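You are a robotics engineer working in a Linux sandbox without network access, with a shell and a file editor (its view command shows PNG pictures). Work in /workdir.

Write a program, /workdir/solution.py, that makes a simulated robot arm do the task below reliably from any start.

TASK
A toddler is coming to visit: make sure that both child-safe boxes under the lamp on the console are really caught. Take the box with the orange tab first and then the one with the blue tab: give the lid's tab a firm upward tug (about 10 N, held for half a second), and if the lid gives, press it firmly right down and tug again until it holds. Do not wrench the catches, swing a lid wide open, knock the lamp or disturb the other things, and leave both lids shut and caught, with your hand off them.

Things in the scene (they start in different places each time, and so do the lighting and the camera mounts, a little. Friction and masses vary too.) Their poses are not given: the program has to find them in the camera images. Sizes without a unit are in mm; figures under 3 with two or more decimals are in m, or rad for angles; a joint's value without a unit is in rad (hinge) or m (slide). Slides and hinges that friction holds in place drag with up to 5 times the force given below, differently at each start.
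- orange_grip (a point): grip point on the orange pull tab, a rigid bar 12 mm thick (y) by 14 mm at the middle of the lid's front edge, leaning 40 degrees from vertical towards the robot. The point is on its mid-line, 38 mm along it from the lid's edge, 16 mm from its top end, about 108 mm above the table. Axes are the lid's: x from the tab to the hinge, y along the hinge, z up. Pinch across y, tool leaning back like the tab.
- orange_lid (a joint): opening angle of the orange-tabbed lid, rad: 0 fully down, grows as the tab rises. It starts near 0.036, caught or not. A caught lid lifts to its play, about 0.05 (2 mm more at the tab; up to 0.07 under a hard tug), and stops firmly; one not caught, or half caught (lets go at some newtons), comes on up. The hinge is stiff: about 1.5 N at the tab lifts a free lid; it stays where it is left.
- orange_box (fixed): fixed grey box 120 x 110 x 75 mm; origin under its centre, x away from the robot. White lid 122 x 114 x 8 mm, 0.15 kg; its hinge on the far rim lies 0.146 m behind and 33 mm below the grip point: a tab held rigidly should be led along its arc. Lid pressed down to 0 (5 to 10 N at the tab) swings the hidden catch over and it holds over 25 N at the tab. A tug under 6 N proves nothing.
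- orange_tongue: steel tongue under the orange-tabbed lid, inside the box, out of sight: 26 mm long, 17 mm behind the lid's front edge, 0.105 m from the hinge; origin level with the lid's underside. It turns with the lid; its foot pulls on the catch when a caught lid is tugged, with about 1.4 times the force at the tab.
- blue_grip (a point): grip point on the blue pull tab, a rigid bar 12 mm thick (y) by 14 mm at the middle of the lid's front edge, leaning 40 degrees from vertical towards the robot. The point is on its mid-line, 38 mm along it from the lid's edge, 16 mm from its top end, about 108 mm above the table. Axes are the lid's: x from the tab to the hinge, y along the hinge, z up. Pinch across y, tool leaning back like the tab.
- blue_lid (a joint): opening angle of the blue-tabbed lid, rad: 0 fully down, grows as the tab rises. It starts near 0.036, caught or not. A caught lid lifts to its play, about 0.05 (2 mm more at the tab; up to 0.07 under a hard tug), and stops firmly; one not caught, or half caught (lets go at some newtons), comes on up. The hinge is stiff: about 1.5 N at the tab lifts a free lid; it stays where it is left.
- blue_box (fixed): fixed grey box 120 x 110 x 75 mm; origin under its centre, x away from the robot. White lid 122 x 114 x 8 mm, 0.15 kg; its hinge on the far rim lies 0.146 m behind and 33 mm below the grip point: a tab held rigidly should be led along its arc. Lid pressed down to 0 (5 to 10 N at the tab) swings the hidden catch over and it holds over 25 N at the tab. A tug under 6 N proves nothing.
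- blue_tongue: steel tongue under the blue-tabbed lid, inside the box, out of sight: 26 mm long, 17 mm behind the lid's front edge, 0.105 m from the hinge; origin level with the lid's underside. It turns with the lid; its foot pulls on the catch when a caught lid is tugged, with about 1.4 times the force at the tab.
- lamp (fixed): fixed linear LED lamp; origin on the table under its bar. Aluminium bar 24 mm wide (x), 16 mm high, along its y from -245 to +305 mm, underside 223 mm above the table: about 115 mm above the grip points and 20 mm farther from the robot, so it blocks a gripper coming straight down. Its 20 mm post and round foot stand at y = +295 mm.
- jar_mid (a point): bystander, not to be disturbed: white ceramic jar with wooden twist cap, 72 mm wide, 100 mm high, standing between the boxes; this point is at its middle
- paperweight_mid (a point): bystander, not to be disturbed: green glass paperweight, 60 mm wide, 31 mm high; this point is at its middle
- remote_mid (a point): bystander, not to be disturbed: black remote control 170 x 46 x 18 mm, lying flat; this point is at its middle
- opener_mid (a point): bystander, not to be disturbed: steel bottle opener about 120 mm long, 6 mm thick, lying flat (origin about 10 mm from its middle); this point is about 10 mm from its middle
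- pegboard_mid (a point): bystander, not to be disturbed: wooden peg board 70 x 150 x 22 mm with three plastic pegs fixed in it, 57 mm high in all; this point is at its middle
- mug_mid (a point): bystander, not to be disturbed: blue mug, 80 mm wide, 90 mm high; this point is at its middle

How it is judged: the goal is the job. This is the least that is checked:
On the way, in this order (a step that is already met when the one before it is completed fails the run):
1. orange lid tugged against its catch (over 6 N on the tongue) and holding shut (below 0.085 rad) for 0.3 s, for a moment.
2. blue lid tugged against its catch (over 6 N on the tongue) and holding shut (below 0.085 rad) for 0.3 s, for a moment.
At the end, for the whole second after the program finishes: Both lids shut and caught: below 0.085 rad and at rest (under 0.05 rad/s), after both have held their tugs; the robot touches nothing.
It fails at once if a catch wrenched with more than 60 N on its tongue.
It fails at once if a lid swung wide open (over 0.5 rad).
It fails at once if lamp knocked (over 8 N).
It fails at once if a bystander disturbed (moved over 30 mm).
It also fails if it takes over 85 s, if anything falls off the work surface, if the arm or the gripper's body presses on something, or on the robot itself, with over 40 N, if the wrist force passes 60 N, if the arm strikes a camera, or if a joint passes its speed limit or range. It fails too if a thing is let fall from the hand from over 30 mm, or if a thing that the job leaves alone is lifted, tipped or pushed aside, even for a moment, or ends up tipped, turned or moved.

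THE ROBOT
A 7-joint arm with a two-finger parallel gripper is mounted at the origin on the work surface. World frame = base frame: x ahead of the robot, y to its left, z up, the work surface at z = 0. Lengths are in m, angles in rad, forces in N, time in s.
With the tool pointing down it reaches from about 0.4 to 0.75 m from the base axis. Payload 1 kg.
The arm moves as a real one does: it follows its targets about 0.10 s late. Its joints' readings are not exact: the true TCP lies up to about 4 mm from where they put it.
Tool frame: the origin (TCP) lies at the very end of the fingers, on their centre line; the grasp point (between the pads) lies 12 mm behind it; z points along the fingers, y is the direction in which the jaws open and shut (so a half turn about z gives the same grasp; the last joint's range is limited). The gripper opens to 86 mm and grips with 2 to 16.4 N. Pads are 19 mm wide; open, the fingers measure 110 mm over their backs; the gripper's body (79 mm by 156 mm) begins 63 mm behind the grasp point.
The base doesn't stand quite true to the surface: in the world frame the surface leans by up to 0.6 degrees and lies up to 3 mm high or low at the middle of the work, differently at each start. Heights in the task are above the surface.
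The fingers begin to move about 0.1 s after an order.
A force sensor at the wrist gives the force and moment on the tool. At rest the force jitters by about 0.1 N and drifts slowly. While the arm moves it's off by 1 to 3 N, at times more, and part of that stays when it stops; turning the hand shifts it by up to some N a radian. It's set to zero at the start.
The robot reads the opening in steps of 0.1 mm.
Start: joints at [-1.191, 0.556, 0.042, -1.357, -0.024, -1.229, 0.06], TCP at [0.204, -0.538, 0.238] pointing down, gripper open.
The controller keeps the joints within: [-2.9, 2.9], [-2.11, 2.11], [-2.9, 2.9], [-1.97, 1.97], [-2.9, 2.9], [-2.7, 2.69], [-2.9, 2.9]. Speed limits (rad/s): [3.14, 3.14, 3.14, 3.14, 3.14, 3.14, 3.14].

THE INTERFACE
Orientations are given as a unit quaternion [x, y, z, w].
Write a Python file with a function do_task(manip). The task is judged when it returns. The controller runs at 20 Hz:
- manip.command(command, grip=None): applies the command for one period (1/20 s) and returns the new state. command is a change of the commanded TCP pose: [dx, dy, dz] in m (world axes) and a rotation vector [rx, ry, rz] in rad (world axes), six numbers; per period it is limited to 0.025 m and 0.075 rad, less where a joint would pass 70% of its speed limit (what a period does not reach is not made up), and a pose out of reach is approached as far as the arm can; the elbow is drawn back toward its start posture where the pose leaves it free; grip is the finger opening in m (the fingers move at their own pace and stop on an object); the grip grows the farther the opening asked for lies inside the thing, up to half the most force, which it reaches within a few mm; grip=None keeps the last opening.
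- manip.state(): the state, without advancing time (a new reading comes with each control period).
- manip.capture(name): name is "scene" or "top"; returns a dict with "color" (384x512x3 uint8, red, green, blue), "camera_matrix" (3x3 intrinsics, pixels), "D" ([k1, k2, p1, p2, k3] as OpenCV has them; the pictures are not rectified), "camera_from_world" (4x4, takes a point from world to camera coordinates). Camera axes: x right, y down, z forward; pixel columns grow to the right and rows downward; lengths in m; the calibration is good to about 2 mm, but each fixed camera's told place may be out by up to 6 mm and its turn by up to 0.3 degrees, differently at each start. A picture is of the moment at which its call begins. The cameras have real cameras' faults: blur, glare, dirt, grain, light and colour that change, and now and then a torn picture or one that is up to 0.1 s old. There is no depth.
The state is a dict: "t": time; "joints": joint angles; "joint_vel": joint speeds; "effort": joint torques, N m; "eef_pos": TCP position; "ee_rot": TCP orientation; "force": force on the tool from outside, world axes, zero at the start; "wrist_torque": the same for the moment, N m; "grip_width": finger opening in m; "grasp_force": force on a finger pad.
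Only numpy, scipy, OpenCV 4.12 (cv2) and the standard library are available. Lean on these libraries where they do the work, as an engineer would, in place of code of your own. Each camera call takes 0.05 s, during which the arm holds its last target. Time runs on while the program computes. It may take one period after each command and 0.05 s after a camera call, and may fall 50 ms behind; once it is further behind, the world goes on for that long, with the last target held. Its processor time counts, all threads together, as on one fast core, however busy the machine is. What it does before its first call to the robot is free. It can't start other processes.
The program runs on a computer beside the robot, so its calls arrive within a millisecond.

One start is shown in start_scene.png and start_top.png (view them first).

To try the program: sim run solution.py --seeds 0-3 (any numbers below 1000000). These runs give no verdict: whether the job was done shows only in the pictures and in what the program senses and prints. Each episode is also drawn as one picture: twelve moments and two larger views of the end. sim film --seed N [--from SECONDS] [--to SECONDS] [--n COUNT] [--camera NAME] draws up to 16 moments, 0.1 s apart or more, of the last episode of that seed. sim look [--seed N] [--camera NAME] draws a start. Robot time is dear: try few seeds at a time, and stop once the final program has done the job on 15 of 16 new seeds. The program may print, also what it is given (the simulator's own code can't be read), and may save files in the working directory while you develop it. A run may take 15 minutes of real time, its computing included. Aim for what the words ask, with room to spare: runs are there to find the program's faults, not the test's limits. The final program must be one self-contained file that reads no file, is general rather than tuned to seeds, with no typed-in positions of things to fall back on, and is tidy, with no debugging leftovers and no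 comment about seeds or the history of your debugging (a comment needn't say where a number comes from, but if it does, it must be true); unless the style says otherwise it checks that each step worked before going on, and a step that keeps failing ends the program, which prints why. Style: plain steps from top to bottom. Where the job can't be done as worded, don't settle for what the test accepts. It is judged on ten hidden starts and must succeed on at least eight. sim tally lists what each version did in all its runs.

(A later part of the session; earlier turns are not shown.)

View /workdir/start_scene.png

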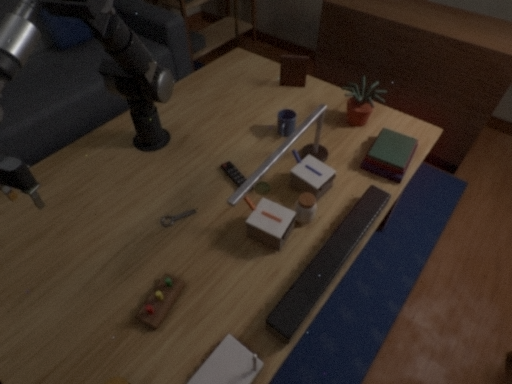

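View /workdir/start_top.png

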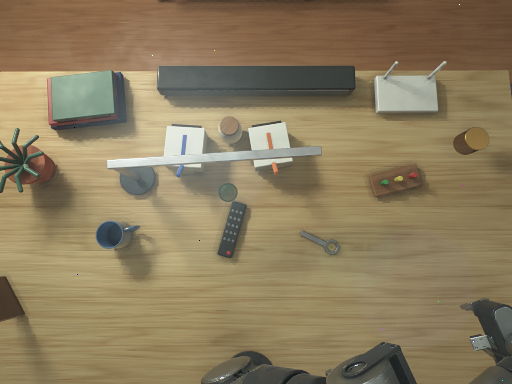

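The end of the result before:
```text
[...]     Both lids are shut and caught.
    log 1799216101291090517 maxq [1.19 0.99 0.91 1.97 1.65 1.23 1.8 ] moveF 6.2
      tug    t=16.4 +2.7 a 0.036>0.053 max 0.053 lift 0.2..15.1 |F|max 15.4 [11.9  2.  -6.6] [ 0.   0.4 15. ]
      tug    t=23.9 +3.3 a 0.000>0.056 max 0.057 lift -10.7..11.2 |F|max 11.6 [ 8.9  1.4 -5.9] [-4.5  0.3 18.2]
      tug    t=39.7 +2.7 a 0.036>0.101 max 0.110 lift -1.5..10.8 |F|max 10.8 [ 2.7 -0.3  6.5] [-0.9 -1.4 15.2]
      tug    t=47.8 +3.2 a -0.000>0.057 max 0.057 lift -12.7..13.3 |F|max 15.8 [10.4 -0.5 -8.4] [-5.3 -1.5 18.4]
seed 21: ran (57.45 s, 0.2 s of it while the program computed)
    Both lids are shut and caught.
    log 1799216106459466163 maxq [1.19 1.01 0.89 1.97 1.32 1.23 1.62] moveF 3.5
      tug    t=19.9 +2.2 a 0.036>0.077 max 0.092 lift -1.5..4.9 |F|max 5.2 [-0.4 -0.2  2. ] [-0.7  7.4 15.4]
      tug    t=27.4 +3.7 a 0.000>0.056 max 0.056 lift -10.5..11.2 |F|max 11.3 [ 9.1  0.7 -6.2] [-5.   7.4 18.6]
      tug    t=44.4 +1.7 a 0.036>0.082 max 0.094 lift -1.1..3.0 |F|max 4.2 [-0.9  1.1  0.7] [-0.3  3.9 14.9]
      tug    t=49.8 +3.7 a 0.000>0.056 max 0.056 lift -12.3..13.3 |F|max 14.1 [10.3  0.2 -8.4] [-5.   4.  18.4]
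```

```bash
cd /workdir; python3 - <<'E'
import pickle,glob,numpy as np
np.set_printoptions(precision=2,suppress=True,linewidth=200)
L=[l for l in pickle.load(open('logs/1799216101291090517.pkl','rb')) if 32.9<l['t']<33.8]
for l in L: print('%.2f'%l['t'],'%.4f'%l['joints'][3],l['joint_vel'],l['effort'],l['force'])
print(sorted(round(min(l['joints'][3] for l in pickle.load(open(f,'rb'))),4).item() for f in glob.glob('logs/*.pkl')))
E
```

```text
32.92 -1.9692 [-0.13 -0.02  0.07 -0.    0.34 -0.02 -0.4 ] [ -2.6  -34.59   2.13   4.1    0.71  -0.26  -0.21] [-0.48 -0.7  -1.11]
32.97 -1.9692 [-0.07 -0.01  0.04  0.    0.2  -0.02 -0.22] [ -2.56 -34.34   2.31   4.19   0.78  -0.34  -0.22] [-0.68 -0.55 -0.67]
33.02 -1.9692 [-0.02  0.    0.03  0.    0.1  -0.03 -0.1 ] [ -2.86 -33.92   2.54   4.43   0.79  -0.35  -0.21] [-0.91 -0.38 -0.9 ]
33.07 -1.9693 [ 0.01  0.    0.03 -0.    0.06 -0.03 -0.05] [ -3.49 -32.62   2.31   4.71   0.81  -0.32  -0.22] [-0.9  -0.76 -1.16]
33.12 -1.9693 [ 0.01 -0.    0.02  0.    0.03 -0.02 -0.02] [ -2.79 -31.45   1.97   4.96   0.82  -0.23  -0.21] [-0.62 -0.49 -0.97]
33.17 -1.9692 [-0.01  0.    0.01  0.    0.06  0.01 -0.07] [ -4.9  -30.28   2.3    5.24   1.02  -0.23  -0.21] [-0.47 -0.62 -0.92]
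33.22 -1.9693 [-0.07 -0.01  0.08 -0.    0.3  -0.01 -0.36] [ -6.86 -30.13   3.65   5.38   1.7   -0.17  -0.25] [-0.74 -1.11 -0.72]
33.27 -1.9693 [-0.16  0.    0.17  0.    0.4  -0.   -0.41] [ -5.44 -29.46   2.72   5.22   0.63   0.55  -0.24] [-0.32  0.56 -0.12]
33.32 -1.9689 [-0.1   0.02  0.03  0.02  0.69 -0.01 -0.83] [ -1.03 -20.21  -1.51   7.27   2.71  -0.22  -0.26] [ 0.2   0.16 -0.88]
33.37 -1.9693 [-0.07 -0.03 -0.02  0.    0.94 -0.2  -0.87] [ -7.37 -13.86   1.27   8.5    0.41  -0.5   -0.24] [-5.03 -2.56 -2.45]
33.42 -1.9693 [-0.2   0.01  0.22  0.   -0.04 -0.02  0.03] [-4.11 -8.98  2.75  7.26 -2.09  1.46  0.04] [-2.14 -0.65  0.06]
33.47 -1.9689 [-0.09  0.08  0.17 -0.01 -0.99  0.27  0.94] [ -2.57 -10.77   3.26   6.66  -2.44   1.06   0.27] [-2.32 -0.8   0.18]
33.52 -1.9693 [-0.04  0.09  0.23  0.   -1.16  0.2   1.18] [ -2.38 -11.84   3.82   6.15  -1.78   0.93   0.25] [-1.87 -1.42 -0.33]
33.57 -1.9690 [-0.04  0.12  0.26  0.   -1.02  0.17  1.03] [ -5.3  -11.98   3.45   6.13  -1.14   1.09   0.24] [-1.37 -1.18 -0.2 ]
33.62 -1.9691 [-0.1   0.13  0.28 -0.   -0.76  0.18  0.78] [ -6.12 -12.37   2.41   6.62  -1.27   1.38   0.24] [-0.81 -0.23 -0.67]
33.67 -1.9691 [-0.14  0.14  0.25  0.   -0.64  0.2   0.64] [ -5.   -12.97   2.28   7.56  -1.4    1.34   0.24] [-0.54 -1.02 -0.75]
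33.72 -1.9689 [-0.12  0.15  0.22  0.   -0.57  0.18  0.57] [ -3.73 -13.18   2.69   9.08  -1.42   1.23   0.23] [-0.07 -1.15 -0.07]
33.77 -1.9689 [-0.09  0.17  0.19  0.   -0.53  0.15  0.53] [ -3.38 -13.44   2.73  10.31  -1.44   1.27   0.25] [-0.43 -1.9  -0.34]
[-1.9693, -1.9693, -1.9693, -1.9693, -1.9693, -1.9693, -1.9693, -1.9693, -1.9692, -1.9691, -1.9688, -1.9688, -1.9666, -1.9666, -1.9658, -1.9658, -1.9657, -1.9657, -1.9656, -1.9656, -1.9656, -1.9654, -1.9654, -1.9653, -1.9653, -1.9651, -1.9651, -1.965, -1.965, -1.9641, -1.9639, -1.9638, -1.9591, -1.9577, -1.9577]
```

```bash
cd /workdir; cat > ik.py <<'E'
import pickle,glob,numpy as np,cv2
from scipy.spatial.transform import Rotation as R
np.set_printoptions(precision=3,suppress=True,linewidth=200)
sg=(1,1,1,-1,1,-1,1)
off=np.array([[0,0,.141],[0,.047,.141],[0,.047,.227],[0,-.036,.227],[0,-.036,.176],[0,-.023,.176],[0,-.023,.155],[0,0,.155]])
q0=np.array([-1.191,0.556,0.042,-1.357,-0.024,-1.229,0.06])
def fk(q):
    r=np.eye(3);p=off[0].copy();A=[];P=[]
    for i in range(7):
        c,s=np.cos(q[i]),np.sin(q[i]*sg[i]); A.append(r[:,1 if i%2 else 2]*sg[i]);P.append(p)
        r=r@(np.array([[c,0,s],[0,1,0],[-s,0,c]]) if i%2 else np.array([[c,-s,0],[s,c,0],[0,0,1]])); p=p+r@off[i+1]
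    A=np.array(A); return p,r@np.diag([-1,-1,1]),np.vstack([np.cross(A,p-np.array(P)).T,A.T])
def step(q,p,r,k):
    for it in range(3):
        a,b,J=fk(q); Ji=J.T@np.linalg.inv(J@J.T+1e-6*np.eye(6))
        q=q+Ji@np.r_[p-a,cv2.Rodrigues(r@b.T)[0].ravel()]+(it==0)*k*(np.eye(7)-Ji@J)@(q0-q)
    return q
if __name__=='__main__':
  for f in sorted(glob.glob('logs/*.pkl'))[-9:]:
    L=pickle.load(open(f,'rb')); i=[j for j,l in enumerate(L) if l['ph']=='pinch_tab'][0]; n=[j for j,l in enumerate(L) if l['ph']=='tug'][0]-i
    print(L[i]['joints'][[2,4]],L[i+n]['joints'][[2,4]],end=' | ')
    for k in (.01,.02,.04,.06,.1):
        q=L[i]['joints']; p,r,_=fk(L[i+n]['joints'])
        for _ in range(n): q=step(q,p,r,k)
        print(q[[2,4]],end='')
    print()
E
python3 ik.py
```

```text
[0.08  1.033] [0.079 1.03 ] | [-0.007  0.589][-0.045  0.384][-0.072  0.253][-0.078  0.228][-0.079  0.223]
[-0.76   1.937] [-0.761  1.938] | [-0.792  1.935][-0.796  1.935][-0.796  1.935][-0.796  1.935][-0.796  1.935]
[-0.12   1.206] [-0.143  0.942] | [-0.182  0.521][-0.204  0.349][-0.212  0.298][-0.212  0.296][-0.212  0.296]
[-0.722  0.846] [-0.664  0.43 ] | [-0.677  0.538][-0.667  0.457][-0.664  0.431][-0.664  0.429][-0.664  0.429]
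[-0.556  1.92 ] [-0.62   1.914] | [-0.628  1.913][-0.634  1.913][-0.635  1.913][-0.635  1.913][-0.635  1.913]
[-0.637  0.306] [-0.616  0.144] | [-0.639  0.325][-0.641  0.334][-0.641  0.339][-0.641  0.34 ][-0.642  0.34 ]
[-0.641  0.242] [-0.609  0.08 ] | [-0.64   0.288][-0.643  0.304][-0.644  0.311][-0.644  0.312][-0.644  0.312]
[-0.637  0.306] [-0.616  0.144] | [-0.639  0.325][-0.641  0.334][-0.641  0.339][-0.641  0.34 ][-0.642  0.34 ]
[-0.641  0.242] [-0.609  0.08 ] | [-0.64   0.288][-0.643  0.304][-0.644  0.311][-0.644  0.312][-0.644  0.312]
```

```bash
cd /workdir; cat > ik2.py <<'E'
from ik import *
def hand(yaw,l): return R.from_euler('z',yaw)*R.from_euler('xy',[np.pi,-np.radians(l)])
def go(q,p,r,T,k=.012):
    a,b,_=fk(q); rv=(r*R.from_matrix(b).inv()).as_rotvec(); m=0;v=0
    for s in (1-np.cos(np.linspace(0,np.pi,int(T*20))))/2:
        n=step(q,a+s*(p-a),cv2.Rodrigues(rv*s)[0]@b,k); v=max(v,abs(n-q).max()*20); q=n; m=min(m,q[3])
    return q,m,v
for gx in (.565,.585,.605,.63):
  for gy in (-.17,-.07,.07,.17):
    s='gx %.3f gy %5.2f '%(gx,gy)
    for yaw in (-.22,0,.17):
        g=np.array([gx,gy,.113]); q,_,_=go(q0,g+[-.07,0,.05],hand(yaw,10),5)
        s+=' |'
        for lean in (40,35,30):
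            h=hand(yaw,lean); a,m,v=go(q,g+h.apply([0,0,-.02]),h,2.5); a,m2,v2=go(a,g+h.apply([0,0,.015]),h,1); a,m3,_=go(a,g+h.apply([0,0,.015]),h,5)
            s+=' %.2f/%.2f'%(-min(m,m2,m3),-a[3])
    print(s)
E
python3 ik2.py
```

```text
gx 0.565 gy -0.17  | 2.19/2.13 2.12/2.06 2.05/1.99 | 2.26/2.19 2.16/2.12 2.08/2.04 | 2.24/2.21 2.15/2.13 2.06/2.05
gx 0.565 gy -0.07  | 2.17/2.12 2.12/2.05 2.08/2.00 | 2.27/2.21 2.20/2.14 2.13/2.07 | 2.32/2.26 2.24/2.18 2.15/2.11
gx 0.565 gy  0.07  | 2.12/1.99 2.10/1.96 2.07/1.93 | 2.17/2.10 2.14/2.04 2.11/2.00 | 2.23/2.18 2.18/2.11 2.14/2.05
gx 0.565 gy  0.17  | 2.07/1.87 2.04/1.85 2.01/1.84 | 2.10/1.96 2.08/1.92 2.05/1.90 | 2.12/2.04 2.10/1.99 2.08/1.95
gx 0.585 gy -0.17  | 2.13/2.07 2.06/2.00 2.00/1.93 | 2.20/2.13 2.11/2.06 2.02/1.98 | 2.18/2.15 2.09/2.07 2.01/1.99
gx 0.585 gy -0.07  | 2.12/2.06 2.07/1.99 2.03/1.94 | 2.21/2.15 2.14/2.08 2.08/2.01 | 2.26/2.20 2.18/2.12 2.09/2.05
gx 0.585 gy  0.07  | 2.07/1.94 2.05/1.91 2.02/1.88 | 2.12/2.05 2.08/1.99 2.05/1.94 | 2.18/2.12 2.13/2.05 2.08/2.00
gx 0.585 gy  0.17  | 2.01/1.82 1.98/1.80 1.95/1.79 | 2.05/1.91 2.03/1.87 2.00/1.85 | 2.07/1.99 2.05/1.94 2.02/1.90
gx 0.605 gy -0.17  | 2.07/2.01 2.01/1.94 1.94/1.88 | 2.14/2.07 2.05/2.00 1.96/1.92 | 2.12/2.09 2.04/2.01 1.95/1.93
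gx 0.605 gy -0.07  | 2.07/2.00 2.02/1.94 1.98/1.89 | 2.15/2.09 2.09/2.02 2.02/1.95 | 2.20/2.14 2.12/2.06 2.04/1.99
gx 0.605 gy  0.07  | 2.01/1.89 1.99/1.85 1.96/1.83 | 2.07/1.99 2.03/1.94 2.00/1.89 | 2.13/2.07 2.08/2.00 2.03/1.94
gx 0.605 gy  0.17  | 1.95/1.77 1.93/1.75 1.89/1.74 | 1.99/1.86 1.97/1.83 1.94/1.80 | 2.03/1.94 2.00/1.89 1.97/1.85
gx 0.630 gy -0.17  | 2.00/1.93 1.94/1.86 1.87/1.80 | 2.06/2.00 1.98/1.92 1.89/1.85 | 2.05/2.01 1.96/1.93 1.88/1.85
gx 0.630 gy -0.07  | 2.00/1.92 1.96/1.87 1.91/1.82 | 2.08/2.01 2.02/1.94 1.95/1.88 | 2.12/2.06 2.04/1.98 1.96/1.91
gx 0.630 gy  0.07  | 1.95/1.82 1.92/1.79 1.89/1.76 | 2.01/1.92 1.97/1.87 1.93/1.83 | 2.06/1.99 2.01/1.93 1.96/1.87
gx 0.630 gy  0.17  | 1.88/1.71 1.85/1.69 1.82/1.68 | 1.93/1.80 1.90/1.76 1.87/1.74 | 1.97/1.87 1.94/1.82 1.90/1.79
```

```bash
cd /workdir; cat > ik3.py <<'E'
from ik import *
fs=sorted(glob.glob('logs/*.pkl'))[-9:-2]
Ls=[pickle.load(open(f,'rb')) for f in fs]
# null-space rate seen in the logs against the pull towards the start posture
X=[];Y=[];W=[]
for L in Ls:
    for i in range(20,len(L)-10,5):
        if L[i]['ph'] not in('move','pinch_tab'): continue
        q=(L[i]['joints']+L[i+5]['joints'])/2
        if q[3]<-1.95: continue
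        U,S,V=np.linalg.svd(fk(q)[2]); n=V[-1]*np.sign(V[-1][2]+1e-9)
        X.append(n*(q0-q));Y.append(n@(L[i+5]['joints']-L[i]['joints'])/5);W.append(S[-1])
X=np.array(X);Y=np.array(Y); k=np.linalg.lstsq(X,Y,rcond=None)[0]; print(k,np.std(Y),np.std(Y-X@k), (X.sum(1)@Y)/(X.sum(1)**2).sum(),np.percentile(W,[5,50]))
for L in (Ls[1],Ls[4]):
    for l in [l for l in L if l['ph']=='move'][::14]: print('%.1f'%l['t'],l['eef_pos'],l['joints'].round(2))
    print()
E
python3 ik3.py
```

```text
[ 0.017  0.087 -0.029  0.177  0.03   0.016 -0.017] 0.007623754199388375 0.0047505619017963316 0.003146649919732563 [0.037 0.096]
0.8 [ 0.205 -0.537  0.238] [-1.19  0.56  0.04 -1.36 -0.02 -1.23  0.06]
1.5 [ 0.235 -0.503  0.229] [-1.14  0.48  0.04 -1.52  0.01 -1.07 -0.  ]
2.2 [ 0.327 -0.407  0.202] [-0.99  0.33  0.09 -1.87  0.14 -0.66 -0.2 ]
2.9 [ 0.435 -0.294  0.175] [-0.44  0.41 -0.33 -1.96  0.95 -0.4  -1.08]
3.6 [ 0.496 -0.229  0.154] [-0.1   0.63 -0.7  -1.96  1.71 -0.6  -1.82]
4.3 [ 0.501 -0.217  0.148] [-0.02  0.68 -0.77 -1.97  1.78 -0.64 -1.85]
5.0 [ 0.529 -0.137  0.145] [ 0.26  0.73 -0.85 -1.97  1.84 -0.55 -1.68]
5.7 [ 0.562 -0.056  0.143] [ 0.46  0.73 -0.8  -1.92  1.78 -0.36 -1.44]
6.4 [ 0.571 -0.046  0.149] [ 0.48  0.72 -0.78 -1.9   1.76 -0.34 -1.4 ]
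7.1 [ 0.585 -0.048  0.131] [ 0.45  0.78 -0.77 -1.87  1.84 -0.36 -1.47]
7.8 [ 0.607 -0.055  0.102] [ 0.4   0.87 -0.76 -1.83  1.94 -0.4  -1.54]
22.9 [ 0.607 -0.057  0.104] [ 0.4   0.86 -0.76 -1.83  1.92 -0.4  -1.53]
23.6 [ 0.575 -0.047  0.142] [ 0.47  0.75 -0.78 -1.89  1.79 -0.35 -1.43]
24.2 [ 0.57  -0.043  0.148] [ 0.49  0.73 -0.79 -1.9   1.75 -0.33 -1.39]
24.9 [0.572 0.012 0.147] [ 0.61  0.72 -0.76 -1.89  1.67 -0.25 -1.24]
25.6 [0.578 0.102 0.148] [ 0.84  0.8  -0.82 -1.82  1.45 -0.24 -0.83]
26.4 [0.581 0.168 0.147] [ 1.    0.91 -0.91 -1.75  1.3  -0.28 -0.54]
27.1 [0.585 0.178 0.148] [ 1.01  0.9  -0.87 -1.73  1.17 -0.24 -0.42]
27.8 [0.61  0.171 0.117] [ 0.88  0.89 -0.69 -1.72  1.07 -0.13 -0.37]
28.4 [0.624 0.171 0.104] [ 0.82  0.89 -0.6  -1.71  0.93 -0.07 -0.25]
29.1 [0.623 0.17  0.104] [ 0.82  0.88 -0.58 -1.73  0.81 -0.05 -0.14]
29.9 [0.623 0.171 0.104] [ 0.82  0.87 -0.57 -1.73  0.71 -0.03 -0.04]
48.4 [0.623 0.172 0.106] [ 0.83  0.87 -0.55 -1.79  0.26  0.02  0.41]
49.0 [0.587 0.175 0.144] [ 0.93  0.79 -0.62 -1.85  0.27 -0.03  0.42]

0.8 [ 0.204 -0.534  0.235] [-1.19  0.56  0.04 -1.37 -0.02 -1.23  0.06]
1.5 [ 0.234 -0.517  0.23 ] [-1.16  0.5   0.06 -1.47  0.01 -1.11 -0.01]
2.2 [ 0.318 -0.458  0.208] [-1.09  0.41  0.12 -1.71  0.12 -0.8  -0.25]
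2.9 [ 0.422 -0.386  0.182] [-1.07  0.38  0.29 -1.91  0.36 -0.46 -0.68]
3.6 [ 0.501 -0.333  0.162] [-1.06  0.44  0.4  -1.96  0.78 -0.3  -1.3 ]
4.3 [ 0.522 -0.316  0.152] [-1.07  0.48  0.43 -1.96  0.93 -0.28 -1.52]
5.0 [ 0.537 -0.269  0.147] [-0.84  0.48  0.24 -1.96  1.16 -0.28 -1.66]
5.7 [ 0.57  -0.168  0.149] [-0.43  0.48 -0.01 -1.96  1.45 -0.25 -1.74]
6.4 [ 0.576 -0.141  0.146] [-0.33  0.49 -0.06 -1.96  1.5  -0.22 -1.72]
7.1 [ 0.576 -0.106  0.147] [-0.18  0.51 -0.18 -1.96  1.59 -0.26 -1.76]
7.8 [ 0.575 -0.027  0.147] [ 0.11  0.54 -0.36 -1.96  1.7  -0.3  -1.77]
8.5 [0.571 0.051 0.146] [ 0.31  0.55 -0.4  -1.96  1.74 -0.26 -1.73]
9.2 [0.573 0.082 0.147] [ 0.39  0.56 -0.43 -1.94  1.73 -0.25 -1.68]
9.9 [0.587 0.085 0.13 ] [ 0.42  0.64 -0.48 -1.91  1.82 -0.3  -1.74]
10.6 [0.611 0.088 0.102] [ 0.44  0.76 -0.55 -1.84  1.92 -0.37 -1.79]
27.0 [0.611 0.09  0.105] [ 0.51  0.8  -0.63 -1.83  1.89 -0.42 -1.71]
27.7 [0.578 0.083 0.141] [ 0.55  0.69 -0.66 -1.89  1.77 -0.4  -1.62]
28.4 [0.572 0.078 0.147] [ 0.55  0.67 -0.67 -1.9   1.75 -0.4  -1.61]
29.1 [0.574 0.022 0.148] [ 0.45  0.68 -0.7  -1.91  1.76 -0.46 -1.66]
29.8 [ 0.575 -0.063  0.147] [ 0.29  0.71 -0.73 -1.89  1.74 -0.55 -1.7 ]
30.5 [ 0.577 -0.127  0.148] [ 0.16  0.74 -0.75 -1.85  1.71 -0.61 -1.7 ]
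31.2 [ 0.578 -0.139  0.147] [ 0.14  0.74 -0.75 -1.83  1.7  -0.62 -1.69]
31.9 [ 0.606 -0.14   0.113] [ 0.1   0.83 -0.69 -1.78  1.79 -0.6  -1.75]
32.6 [ 0.617 -0.141  0.1  ] [ 0.07  0.84 -0.65 -1.77  1.81 -0.58 -1.77]
48.9 [ 0.617 -0.136  0.104] [-0.05  0.73 -0.42 -1.8   1.75 -0.42 -1.82]
49.5 [ 0.588 -0.138  0.137] [-0.04  0.64 -0.46 -1.86  1.65 -0.43 -1.75]
```

```bash
cd /workdir; cat > ik3.py <<'E'
from ik import *
Ls=[pickle.load(open(f,'rb')) for f in sorted(glob.glob('logs/*.pkl'))[-20:]]
N=[];Y=[];Q=[]
for L in Ls:
    for i in range(20,len(L)-10,5):
        if L[i]['ph'] not in('move','pinch_tab'): continue
        q=(L[i]['joints']+L[i+5]['joints'])/2
        if min(L[i]['joints'][3],L[i+5]['joints'][3])<-1.945: continue
        n=np.linalg.svd(fk(q)[2])[2][-1]
        N.append(n);Q.append(q);Y.append(n@(L[i+5]['joints']-L[i]['joints'])/5)
N,Q,Y=map(np.array,(N,Q,Y))
for m in (.1,.15,.2,.25,.3):
  for p in (1,2):
    X=np.c_[(N*(q0-Q)).sum(1),N[:,3]*np.maximum(0,-Q[:,3]-1.969+m)**p]; k=np.linalg.lstsq(X,Y,rcond=None)[0]; print(m,p,k.round(4).tolist(),np.std(Y-X@k).round(5))
X=(N*(q0-Q)).sum(1); far=Q[:,3]>-1.78
for a,b in ((0,.05),(.05,.1),(.1,.2),(.2,.4),(.4,.8),(.8,3)):
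    s=far&(abs(X)>a)&(abs(X)<b); print(a,b,s.sum(),np.median(Y[s]/X[s]),np.median(Y[s]*np.sign(X[s])))
for a in np.arange(-1.95,-1.75,.025):
    s=(Q[:,3]>a)&(Q[:,3]<a+.025)&(Q[:,4]>1.5); sg_=np.sign(N[s,3]); print('%.3f'%a,s.sum(),np.median(Y[s]*sg_).round(4),np.median(X[s]*sg_).round(3),np.median(abs(N[s,3])).round(3))
E
python3 ik3.py
```

```text
0.1 1 [0.004, 0.961] 0.00549
0.1 2 [0.0039, 13.985] 0.00554
0.15 1 [0.0043, 0.559] 0.00537
0.15 2 [0.0041, 5.0248] 0.00544
0.2 1 [0.0044, 0.3586] 0.00534
0.2 2 [0.0043, 2.468] 0.00537
0.25 1 [0.0045, 0.2376] 0.00537
0.25 2 [0.0044, 1.3822] 0.00535
0.3 1 [0.0044, 0.1543] 0.00546
0.3 2 [0.0045, 0.8255] 0.00536
0 0.05 89 -0.09743215503036338 -0.0022383269374878353
0.05 0.1 62 -0.01374502758069154 -0.0011380055951911003
0.1 0.2 96 0.019508667818497916 0.002903773099494918
0.2 0.4 217 -0.0018886245870662374 -0.0006064579960660877
0.4 0.8 100 0.017044933564622663 0.010530554446851675
0.8 3 118 0.012491517609993945 0.013920026191817045
-1.950 27 0.0042 -0.168 0.137
-1.925 58 0.0003 -0.541 0.126
-1.900 40 0.0001 -0.578 0.083
-1.875 59 -0.0 -0.195 0.099
-1.850 109 0.0002 0.143 0.098
-1.825 48 0.0006 0.025 0.121
-1.800 19 -0.0014 -0.424 0.107
-1.775 6 -0.0037 -0.607 0.095
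```

```bash
cd /workdir; sed -i '/^for m in/,$d' ik3.py; cat >> ik3.py <<'E'
def fit(X,name):
    k=np.linalg.lstsq(X,Y,rcond=None)[0]; print(name,k.round(4).tolist(),np.std(Y-X@k).round(5),np.sqrt(np.mean(Y**2)).round(5))
lim=(N[:,3]*np.maximum(0,-Q[:,3]-1.969+.2))[:,None]
fit(np.c_[N,-(N*Q).sum(1)],'free home')
fit(np.c_[N,-(N*Q).sum(1),lim],'free home+lim')
fit(N*(q0-Q),'weights')
for m in (.1,.15,.2,.25,.3,.4): fit(np.c_[N*(q0-Q),N[:,3]*np.maximum(0,-Q[:,3]-1.969+m)],'weights+lim %.2f'%m)
from scipy.optimize import least_squares
X=(N*(q0-Q)).sum(1)
f=lambda p:np.clip(p[0]*X+p[1]*N[:,3]*np.maximum(0,-Q[:,3]-1.969+p[2]),-p[3]/abs(N).max(1),p[3]/abs(N).max(1))-Y
r=least_squares(f,[.02,1,.2,.02],loss='soft_l1',f_scale=.001); print(r.x.tolist(),np.median(abs(r.fun)),np.median(abs(Y)))
E
python3 ik3.py
python3 - <<'E'
import pickle,glob,numpy as np
for f in sorted(glob.glob('/workdir/logs/*.pkl'))[-20:]:
    L=pickle.load(open(f,'rb')); h=[l for l in L if l['joints'][3]<-1.968]
    print(len(h),[(round(l['t'],1),l['ph'],l['eef_pos'][1].round(2).item(),l['joints'][5].round(2).item()) for l in h[::max(1,len(h)//4)]])
E
```

```text
free home [0.1438, 0.0781, 0.1328, 0.1101, -0.1128, -0.0526, -0.0962, -0.0031] 0.00359 0.0066
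free home+lim [0.1359, 0.0744, 0.124, 0.0881, -0.0898, -0.0372, -0.0768, -0.0026, 0.1568] 0.00356 0.0066
weights [0.0215, 0.1257, -0.0297, 0.0993, 0.028, 0.0326, -0.0141] 0.00356 0.0066
weights+lim 0.10 [0.0218, 0.1314, -0.0295, 0.1025, 0.0289, 0.0358, -0.0148, -0.2285] 0.00355 0.0066
weights+lim 0.15 [0.0216, 0.1264, -0.0298, 0.1002, 0.0282, 0.033, -0.0142, -0.0151] 0.00356 0.0066
weights+lim 0.20 [0.0212, 0.1164, -0.0287, 0.0782, 0.0255, 0.0272, -0.012, 0.175] 0.00353 0.0066
weights+lim 0.25 [0.0212, 0.1089, -0.0271, 0.04, 0.0225, 0.0224, -0.0095, 0.2942] 0.00342 0.0066
weights+lim 0.30 [0.0198, 0.1027, -0.0256, 0.0079, 0.0212, 0.0186, -0.0086, 0.3156] 0.00336 0.0066
weights+lim 0.40 [0.0183, 0.0991, -0.0249, -0.0954, 0.0213, 0.0169, -0.009, 0.3858] 0.00335 0.0066
[0.0019571026993542968, 0.2353661102101395, 0.18456470110258844, 0.008249351823732931] 0.0022288396807324832 0.0019062647241520842
0 []
0 []
36 [(27.2, 'move', -0.03, 0.06), (27.6, 'move', -0.06, 0.04), (28.1, 'move', -0.08, 0.03), (28.5, 'move', -0.07, 0.04)]
0 []
2 [(31.3, 'move', 0.06, 0.0), (31.5, 'move', 0.05, -0.05)]
0 []
41 [(29.0, 'move', -0.03, 0.06), (29.5, 'move', -0.07, 0.04), (30.0, 'move', -0.07, 0.02), (30.5, 'move', -0.07, 0.07), (48.8, 'move', -0.07, 0.02)]
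20 [(31.1, 'move', 0.03, 0.02), (31.4, 'move', 0.01, 0.0), (31.6, 'move', -0.01, -0.11), (31.9, 'move', -0.04, -0.23)]
0 []
17 [(31.7, 'move', 0.01, 0.06), (31.9, 'move', -0.01, 0.05), (32.1, 'move', -0.03, 0.02), (32.3, 'move', -0.04, -0.03), (32.5, 'move', -0.05, -0.09)]
0 []
0 []
0 []
0 []
19 [(34.1, 'move', 0.03, 0.02), (34.3, 'move', 0.01, 0.01), (34.5, 'move', 0.0, -0.06), (34.7, 'move', -0.03, -0.2), (34.9, 'move', -0.05, -0.27)]
0 []
34 [(32.2, 'move', -0.03, 0.06), (32.6, 'move', -0.06, 0.04), (33.0, 'move', -0.08, 0.03), (33.4, 'move', -0.07, 0.02), (33.8, 'move', -0.07, 0.08)]
31 [(37.1, 'move', -0.04, 0.06), (37.5, 'move', -0.08, 0.02), (37.9, 'move', -0.1, -0.01), (38.2, 'move', -0.11, -0.04), (38.5, 'move', -0.11, -0.04)]
40 [(32.2, 'move', -0.03, 0.06), (32.7, 'move', -0.07, 0.04), (33.2, 'move', -0.07, 0.02), (33.7, 'move', -0.07, 0.07)]
31 [(36.5, 'move', -0.04, 0.06), (36.8, 'move', -0.08, 0.02), (37.1, 'move', -0.1, -0.01), (37.5, 'move', -0.11, -0.04), (37.9, 'move', -0.11, -0.04)]
```

```bash
cd /workdir; cat solution.py > e3.py; cat >> e3.py <<'E'

class W:
    def __init__(s,m): s.m=m; s.q=[]; s.state=m.state; s.capture=m.capture
    def command(s,c,g=None):
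        r=s.m.command(c,g); s.q.append(np.r_[r['joints'],abs(r['joint_vel']).max()]); return r
    def rep(s,t):
        q=np.array(s.q); print('  %-6s %.1fs q4min %.4f v %.1f end'%(t,len(q)*.05,q[:,3].min(),q[:,7].max()),q[-1,2:6].round(2)); s.q=[]
def do_task(manip):
    m=W(manip); right,left=sorted(find_boxes(m),key=lambda b:b.grip_point[1]); wait(m,.05,OPENING)
    print(right.grip_point.round(3),right.up.round(2),left.grip_point.round(3))
    def porch(b,lean,back,yaw): return b.grip_point+[-back,0,.045],Rotation.from_euler('xyz',[np.pi,-lean,np.arctan2(b.up[1],b.up[0])+yaw])
    def visit(b,T):
        move(m,b.standoff,b.hand,.04,ROOM); move(m,b.grip_point+b.hand.apply([0,0,.015]),b.hand,.05,.004); m.rep('in'); wait(m,T); move(m,b.standoff,b.hand,.06,ROOM); m.rep('out')
    move(m,*porch(right,.3,.08,0),.15,ROOM); m.rep('entry')
    for v in VAR:
        print(v); move(m,*porch(right,*v),.08,ROOM); move(m,*porch(left,*v),.15,ROOM); m.rep('toL'); visit(left,2)
        move(m,*porch(left,*v),.08,ROOM); move(m,*porch(right,*v),.09,ROOM); m.rep('toR'); visit(right,3)
VAR=[(.4,.06,0),(.55,.055,.35),(.3,.07,-.4)]
E
sim run e3.py --seeds 5,21 | grep -v drawn
```

```text
seed 5: ran (66.87 s, 0.17 s of it while the program computed)
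  peaks (forces smoothed over 0.04 s; joint_speed as a share of its limit): {'wrist_N': 1.05, 'joint_speed': 0.7}
  printed:
    [ 0.624 -0.075  0.113] [ 0.25 -0.04  0.97] [0.641 0.168 0.113]
      entry  4.1s q4min -1.9326 v 0.5 end [ 0.02 -1.88 -0.07 -0.52]
    (0.4, 0.06, 0)
      toL    2.2s q4min -1.8935 v 0.7 end [-0.31 -1.7  -0.11 -0.52]
      in     2.5s q4min -1.7788 v 0.7 end [-0.6  -1.71 -0.03 -0.05]
      out    3.2s q4min -1.7590 v 0.2 end [-0.67 -1.76  0.05 -0.12]
      toR    3.9s q4min -1.8630 v 0.8 end [-0.11 -1.86  0.06 -0.4 ]
      in     2.5s q4min -1.9655 v 2.1 end [ 0.12 -1.93  0.81  0.14]
      out    4.2s q4min -1.9663 v 1.0 end [-0.02 -1.97  1.13  0.02]
    (0.55, 0.055, 0.35)
      toL    3.0s q4min -1.9661 v 0.9 end [-0.55 -1.73  0.69 -0.33]
      in     2.6s q4min -1.7329 v 0.8 end [-0.65 -1.64  0.4  -0.11]
      out    3.2s q4min -1.7396 v 0.2 end [-0.69 -1.74  0.18 -0.14]
      toR    4.0s q4min -1.9624 v 0.9 end [ 0.15 -1.96  0.52 -0.3 ]
      in     4.0s q4min -1.9655 v 1.2 end [ 0.14 -1.93  0.86  0.14]
      out    4.2s q4min -1.9672 v 1.1 end [-0.01 -1.97  1.16  0.02]
    (0.3, 0.07, -0.4)
      toL    3.4s q4min -1.9668 v 1.5 end [-0.63 -1.44  0.27 -0.82]
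      in     3.1s q4min -1.7637 v 0.8 end [-0.61 -1.7   0.04 -0.06]
      out    3.2s q4min -1.7555 v 0.2 end [-0.68 -1.76  0.08 -0.12]
      toR    4.5s q4min -1.7555 v 0.8 end [-0.26 -1.75 -0.02 -0.59]
      in     3.1s q4min -1.9667 v 2.2 end [ 0.12 -1.93  0.8   0.14]
      out    4.2s q4min -1.9666 v 1.2 end [-0.01 -1.97  1.16  0.02]
seed 21: ran (69.85 s, 0.2 s of it while the program computed)
  peaks (forces smoothed over 0.04 s; joint_speed as a share of its limit): {'wrist_N': 1.87, 'joint_speed': 0.7}
  printed:
    [ 0.63  -0.114  0.113] [ 0.25 -0.02  0.97] [0.66  0.159 0.113]
      entry  5.4s q4min -1.8976 v 0.4 end [ 0.03 -1.82  0.03 -0.56]
    (0.4, 0.06, 0)
      toL    2.5s q4min -1.8508 v 0.8 end [-0.35 -1.63 -0.05 -0.55]
      in     2.5s q4min -1.7177 v 0.7 end [-0.6  -1.65 -0.04 -0.09]
      out    3.2s q4min -1.7075 v 0.2 end [-0.66 -1.71  0.01 -0.16]
      toR    4.2s q4min -1.8490 v 0.8 end [ 0.01 -1.84  0.09 -0.43]
      in     3.9s q4min -1.9637 v 2.1 end [ 0.31 -1.93  0.86  0.1 ]
      out    4.2s q4min -1.9643 v 1.0 end [ 0.16 -1.96  1.16 -0.04]
    (0.55, 0.055, 0.35)
      toL    3.2s q4min -1.9646 v 1.0 end [-0.52 -1.7   0.59 -0.33]
      in     2.6s q4min -1.6980 v 0.9 end [-0.66 -1.6   0.32 -0.14]
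      out    3.2s q4min -1.6922 v 0.2 end [-0.68 -1.69  0.11 -0.17]
      toR    4.4s q4min -1.9592 v 0.9 end [ 0.3  -1.92  0.48 -0.37]
      in     2.6s q4min -1.9627 v 1.2 end [ 0.35 -1.93  1.02  0.1 ]
      out    4.2s q4min -1.9639 v 0.5 end [ 0.15 -1.96  1.17 -0.04]
    (0.3, 0.07, -0.4)
      toL    3.6s q4min -1.9637 v 1.4 end [-0.58 -1.4   0.21 -0.84]
      in     3.1s q4min -1.7165 v 0.8 end [-0.61 -1.65 -0.02 -0.09]
      out    3.2s q4min -1.7065 v 0.2 end [-0.67 -1.71  0.02 -0.16]
      toR    4.9s q4min -1.7450 v 0.7 end [-0.17 -1.74 -0.03 -0.58]
      in     3.1s q4min -1.9667 v 2.2 end [ 0.31 -1.93  0.86  0.1 ]
      out    4.2s q4min -1.9643 v 1.0 end [ 0.16 -1.96  1.16 -0.04]
2 run
```

```bash
cd /workdir; python3 - <<'E'
s=open('e3.py').read()
s=s[:s.index("    def porch(")]+'''    def porch(b,lean,back,up): return b.grip_point+[-back,0,up],Rotation.from_euler('xyz',[np.pi,-lean,np.arctan2(b.up[1],b.up[0])])
    def visit(b,T,v):
        move(m,b.grip_point+b.hand.apply([0,0,.015]),b.hand,.05,.004); m.rep('in'); wait(m,T); m.rep('stay'); move(m,*porch(b,*v),.06,ROOM); m.rep('out')
    move(m,*porch(right,*VAR[0]),.12,ROOM); m.rep('entry')
    for v in VAR:
        print(v); move(m,*porch(left,*v),.1,ROOM); m.rep('toL'); visit(left,6,v)
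        move(m,*porch(right,*v),.08,ROOM); m.rep('toR'); visit(right,6,v)
VAR=[(.45,.085,.02),(.35,.11,.015)]
'''
open('e3.py','w').write(s)
E
sim run e3.py --seeds 5,8,11 | grep -v drawn
```

```text
seed 5: ran (60.77 s, 0.17 s of it while the program computed)
  peaks (forces smoothed over 0.04 s; joint_speed as a share of its limit): {'wrist_N': 0.73, 'joint_speed': 0.25}
  printed:
    [ 0.624 -0.075  0.113] [ 0.25 -0.04  0.97] [0.641 0.168 0.113]
      entry  5.1s q4min -1.9628 v 0.8 end [-0.25 -1.95  0.37 -0.25]
    (0.45, 0.085, 0.02)
      toL    2.7s q4min -1.9495 v 0.5 end [-0.62 -1.72  0.32 -0.41]
      in     2.2s q4min -1.7231 v 0.3 end [-0.62 -1.67  0.21 -0.08]
      stay   6.0s q4min -1.6892 v 0.0 end [-0.61 -1.69  0.11 -0.07]
      out    1.9s q4min -1.7741 v 0.3 end [-0.48 -1.77  0.06 -0.37]
      toR    3.2s q4min -1.9614 v 0.6 end [-0.21 -1.96  0.3  -0.25]
      in     2.2s q4min -1.9616 v 0.3 end [-0.01 -1.95  0.35  0.16]
      stay   6.0s q4min -1.9543 v 0.0 end [-0.01 -1.95  0.35  0.16]
      out    1.9s q4min -1.9548 v 0.4 end [-0.23 -1.95  0.33 -0.25]
    (0.35, 0.11, 0.015)
      toL    2.7s q4min -1.9548 v 0.5 end [-0.54 -1.73  0.27 -0.5 ]
      in     2.7s q4min -1.7345 v 0.3 end [-0.62 -1.68  0.17 -0.07]
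      stay   6.0s q4min -1.6898 v 0.0 end [-0.61 -1.69  0.1  -0.06]
      out    2.2s q4min -1.7791 v 0.3 end [-0.4  -1.78  0.06 -0.47]
      toR    3.2s q4min -1.9546 v 0.5 end [-0.2  -1.95  0.22 -0.36]
      in     2.7s q4min -1.9573 v 0.3 end [-0.02 -1.96  0.32  0.16]
      stay   6.0s q4min -1.9572 v 0.0 end [-0.02 -1.96  0.32  0.16]
      out    2.2s q4min -1.9563 v 0.4 end [-0.24 -1.94  0.27 -0.37]
seed 8: stopped at 29.34 s: the program stopped with an error, or used up its computing time (29.34 s, 0.19 s of it while the program computed)
  peaks (forces smoothed over 0.04 s; joint_speed as a share of its limit): {'wrist_N': 0.57, 'joint_speed': 0.6}
  printed:
    Traceback (most recent call last):
      File "/workdir/e3.py", line 417, in do_task
        move(m,*porch(right,*v),.08,ROOM); m.rep('toR'); visit(right,6,v)
                                                         ~~~~~^^^^^^^^^^^
      File "/workdir/e3.py", line 413, in visit
        move(m,b.grip_point+b.hand.apply([0,0,.015]),b.hand,.05,.004); m.rep('in'); wait(m,T); m.rep('stay'); move(m,*porch(b,*v),.06,ROOM); m.rep('out')
        ~~~~^^^^^^^^^^^^^^^^^^^^^^^^^^^^^^^^^^^^^^^^^^^^^^^^^^^^^^^^^
      File "/workdir/e3.py", line 209, in move
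        raise Failure(f"the hand could not reach {position.round(3)}")
    program.Failure: the hand could not reach [ 0.625 -0.067  0.102]
    [ 0.615 -0.067  0.113] [0.26 0.   0.97] [0.604 0.178 0.113]
      entry  5.1s q4min -1.9638 v 0.8 end [-0.2  -1.96  0.57 -0.3 ]
    (0.45, 0.085, 0.02)
      toL    2.7s q4min -1.9596 v 0.6 end [-0.6  -1.83  0.57 -0.34]
      in     2.2s q4min -1.8286 v 0.3 end [-0.36 -1.83  0.62  0.07]
      stay   6.0s q4min -1.8280 v 0.0 end [-0.36 -1.83  0.62  0.07]
      out    1.9s q4min -1.8276 v 0.4 end [-0.6  -1.83  0.57 -0.35]
      toR    3.3s q4min -1.9442 v 0.4 end [-0.28 -1.93  0.66 -0.33]
seed 11: ran (61.18 s, 0.18 s of it while the program computed)
  peaks (forces smoothed over 0.04 s; joint_speed as a share of its limit): {'wrist_N': 1.34, 'joint_speed': 0.49}
  printed:
    [ 0.574 -0.133  0.113] [ 0.25 -0.04  0.97] [0.601 0.133 0.113]
      entry  4.5s q4min -1.9655 v 0.9 end [-0.45 -1.97  0.87 -0.36]
    (0.45, 0.085, 0.02)
      toL    2.9s q4min -1.9655 v 0.6 end [-0.9  -1.77  0.82 -0.49]
      in     2.2s q4min -1.7721 v 0.3 end [-0.69 -1.74  0.71 -0.08]
      stay   6.0s q4min -1.7844 v 0.1 end [-0.65 -1.78  0.42 -0.03]
      out    1.9s q4min -1.8509 v 0.3 end [-0.65 -1.85  0.35 -0.35]
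      toR    3.6s q4min -1.9649 v 1.0 end [-0.46 -1.96  0.9  -0.38]
      in     2.2s q4min -1.9551 v 1.4 end [-0.37 -1.91  1.89 -0.34]
      stay   6.0s q4min -1.9087 v 0.2 end [-0.52 -1.88  1.86 -0.43]
      out    1.9s q4min -1.8950 v 0.8 end [-0.74 -1.89  1.18 -0.54]
    (0.35, 0.11, 0.015)
      toL    2.9s q4min -1.9061 v 0.6 end [-1.   -1.75  0.95 -0.67]
      in     2.7s q4min -1.7546 v 0.3 end [-0.7  -1.74  0.77 -0.09]
      stay   6.0s q4min -1.7833 v 0.1 end [-0.65 -1.78  0.43 -0.03]
      out    2.2s q4min -1.8505 v 0.3 end [-0.61 -1.85  0.36 -0.45]
      toR    3.6s q4min -1.9629 v 0.8 end [-0.47 -1.95  0.71 -0.45]
      in     2.7s q4min -1.9586 v 1.5 end [-0.37 -1.91  1.89 -0.34]
      stay   6.0s q4min -1.9099 v 0.2 end [-0.52 -1.88  1.86 -0.43]
      out    2.2s q4min -1.8827 v 0.8 end [-0.81 -1.88  1.07 -0.64]
3 run
```

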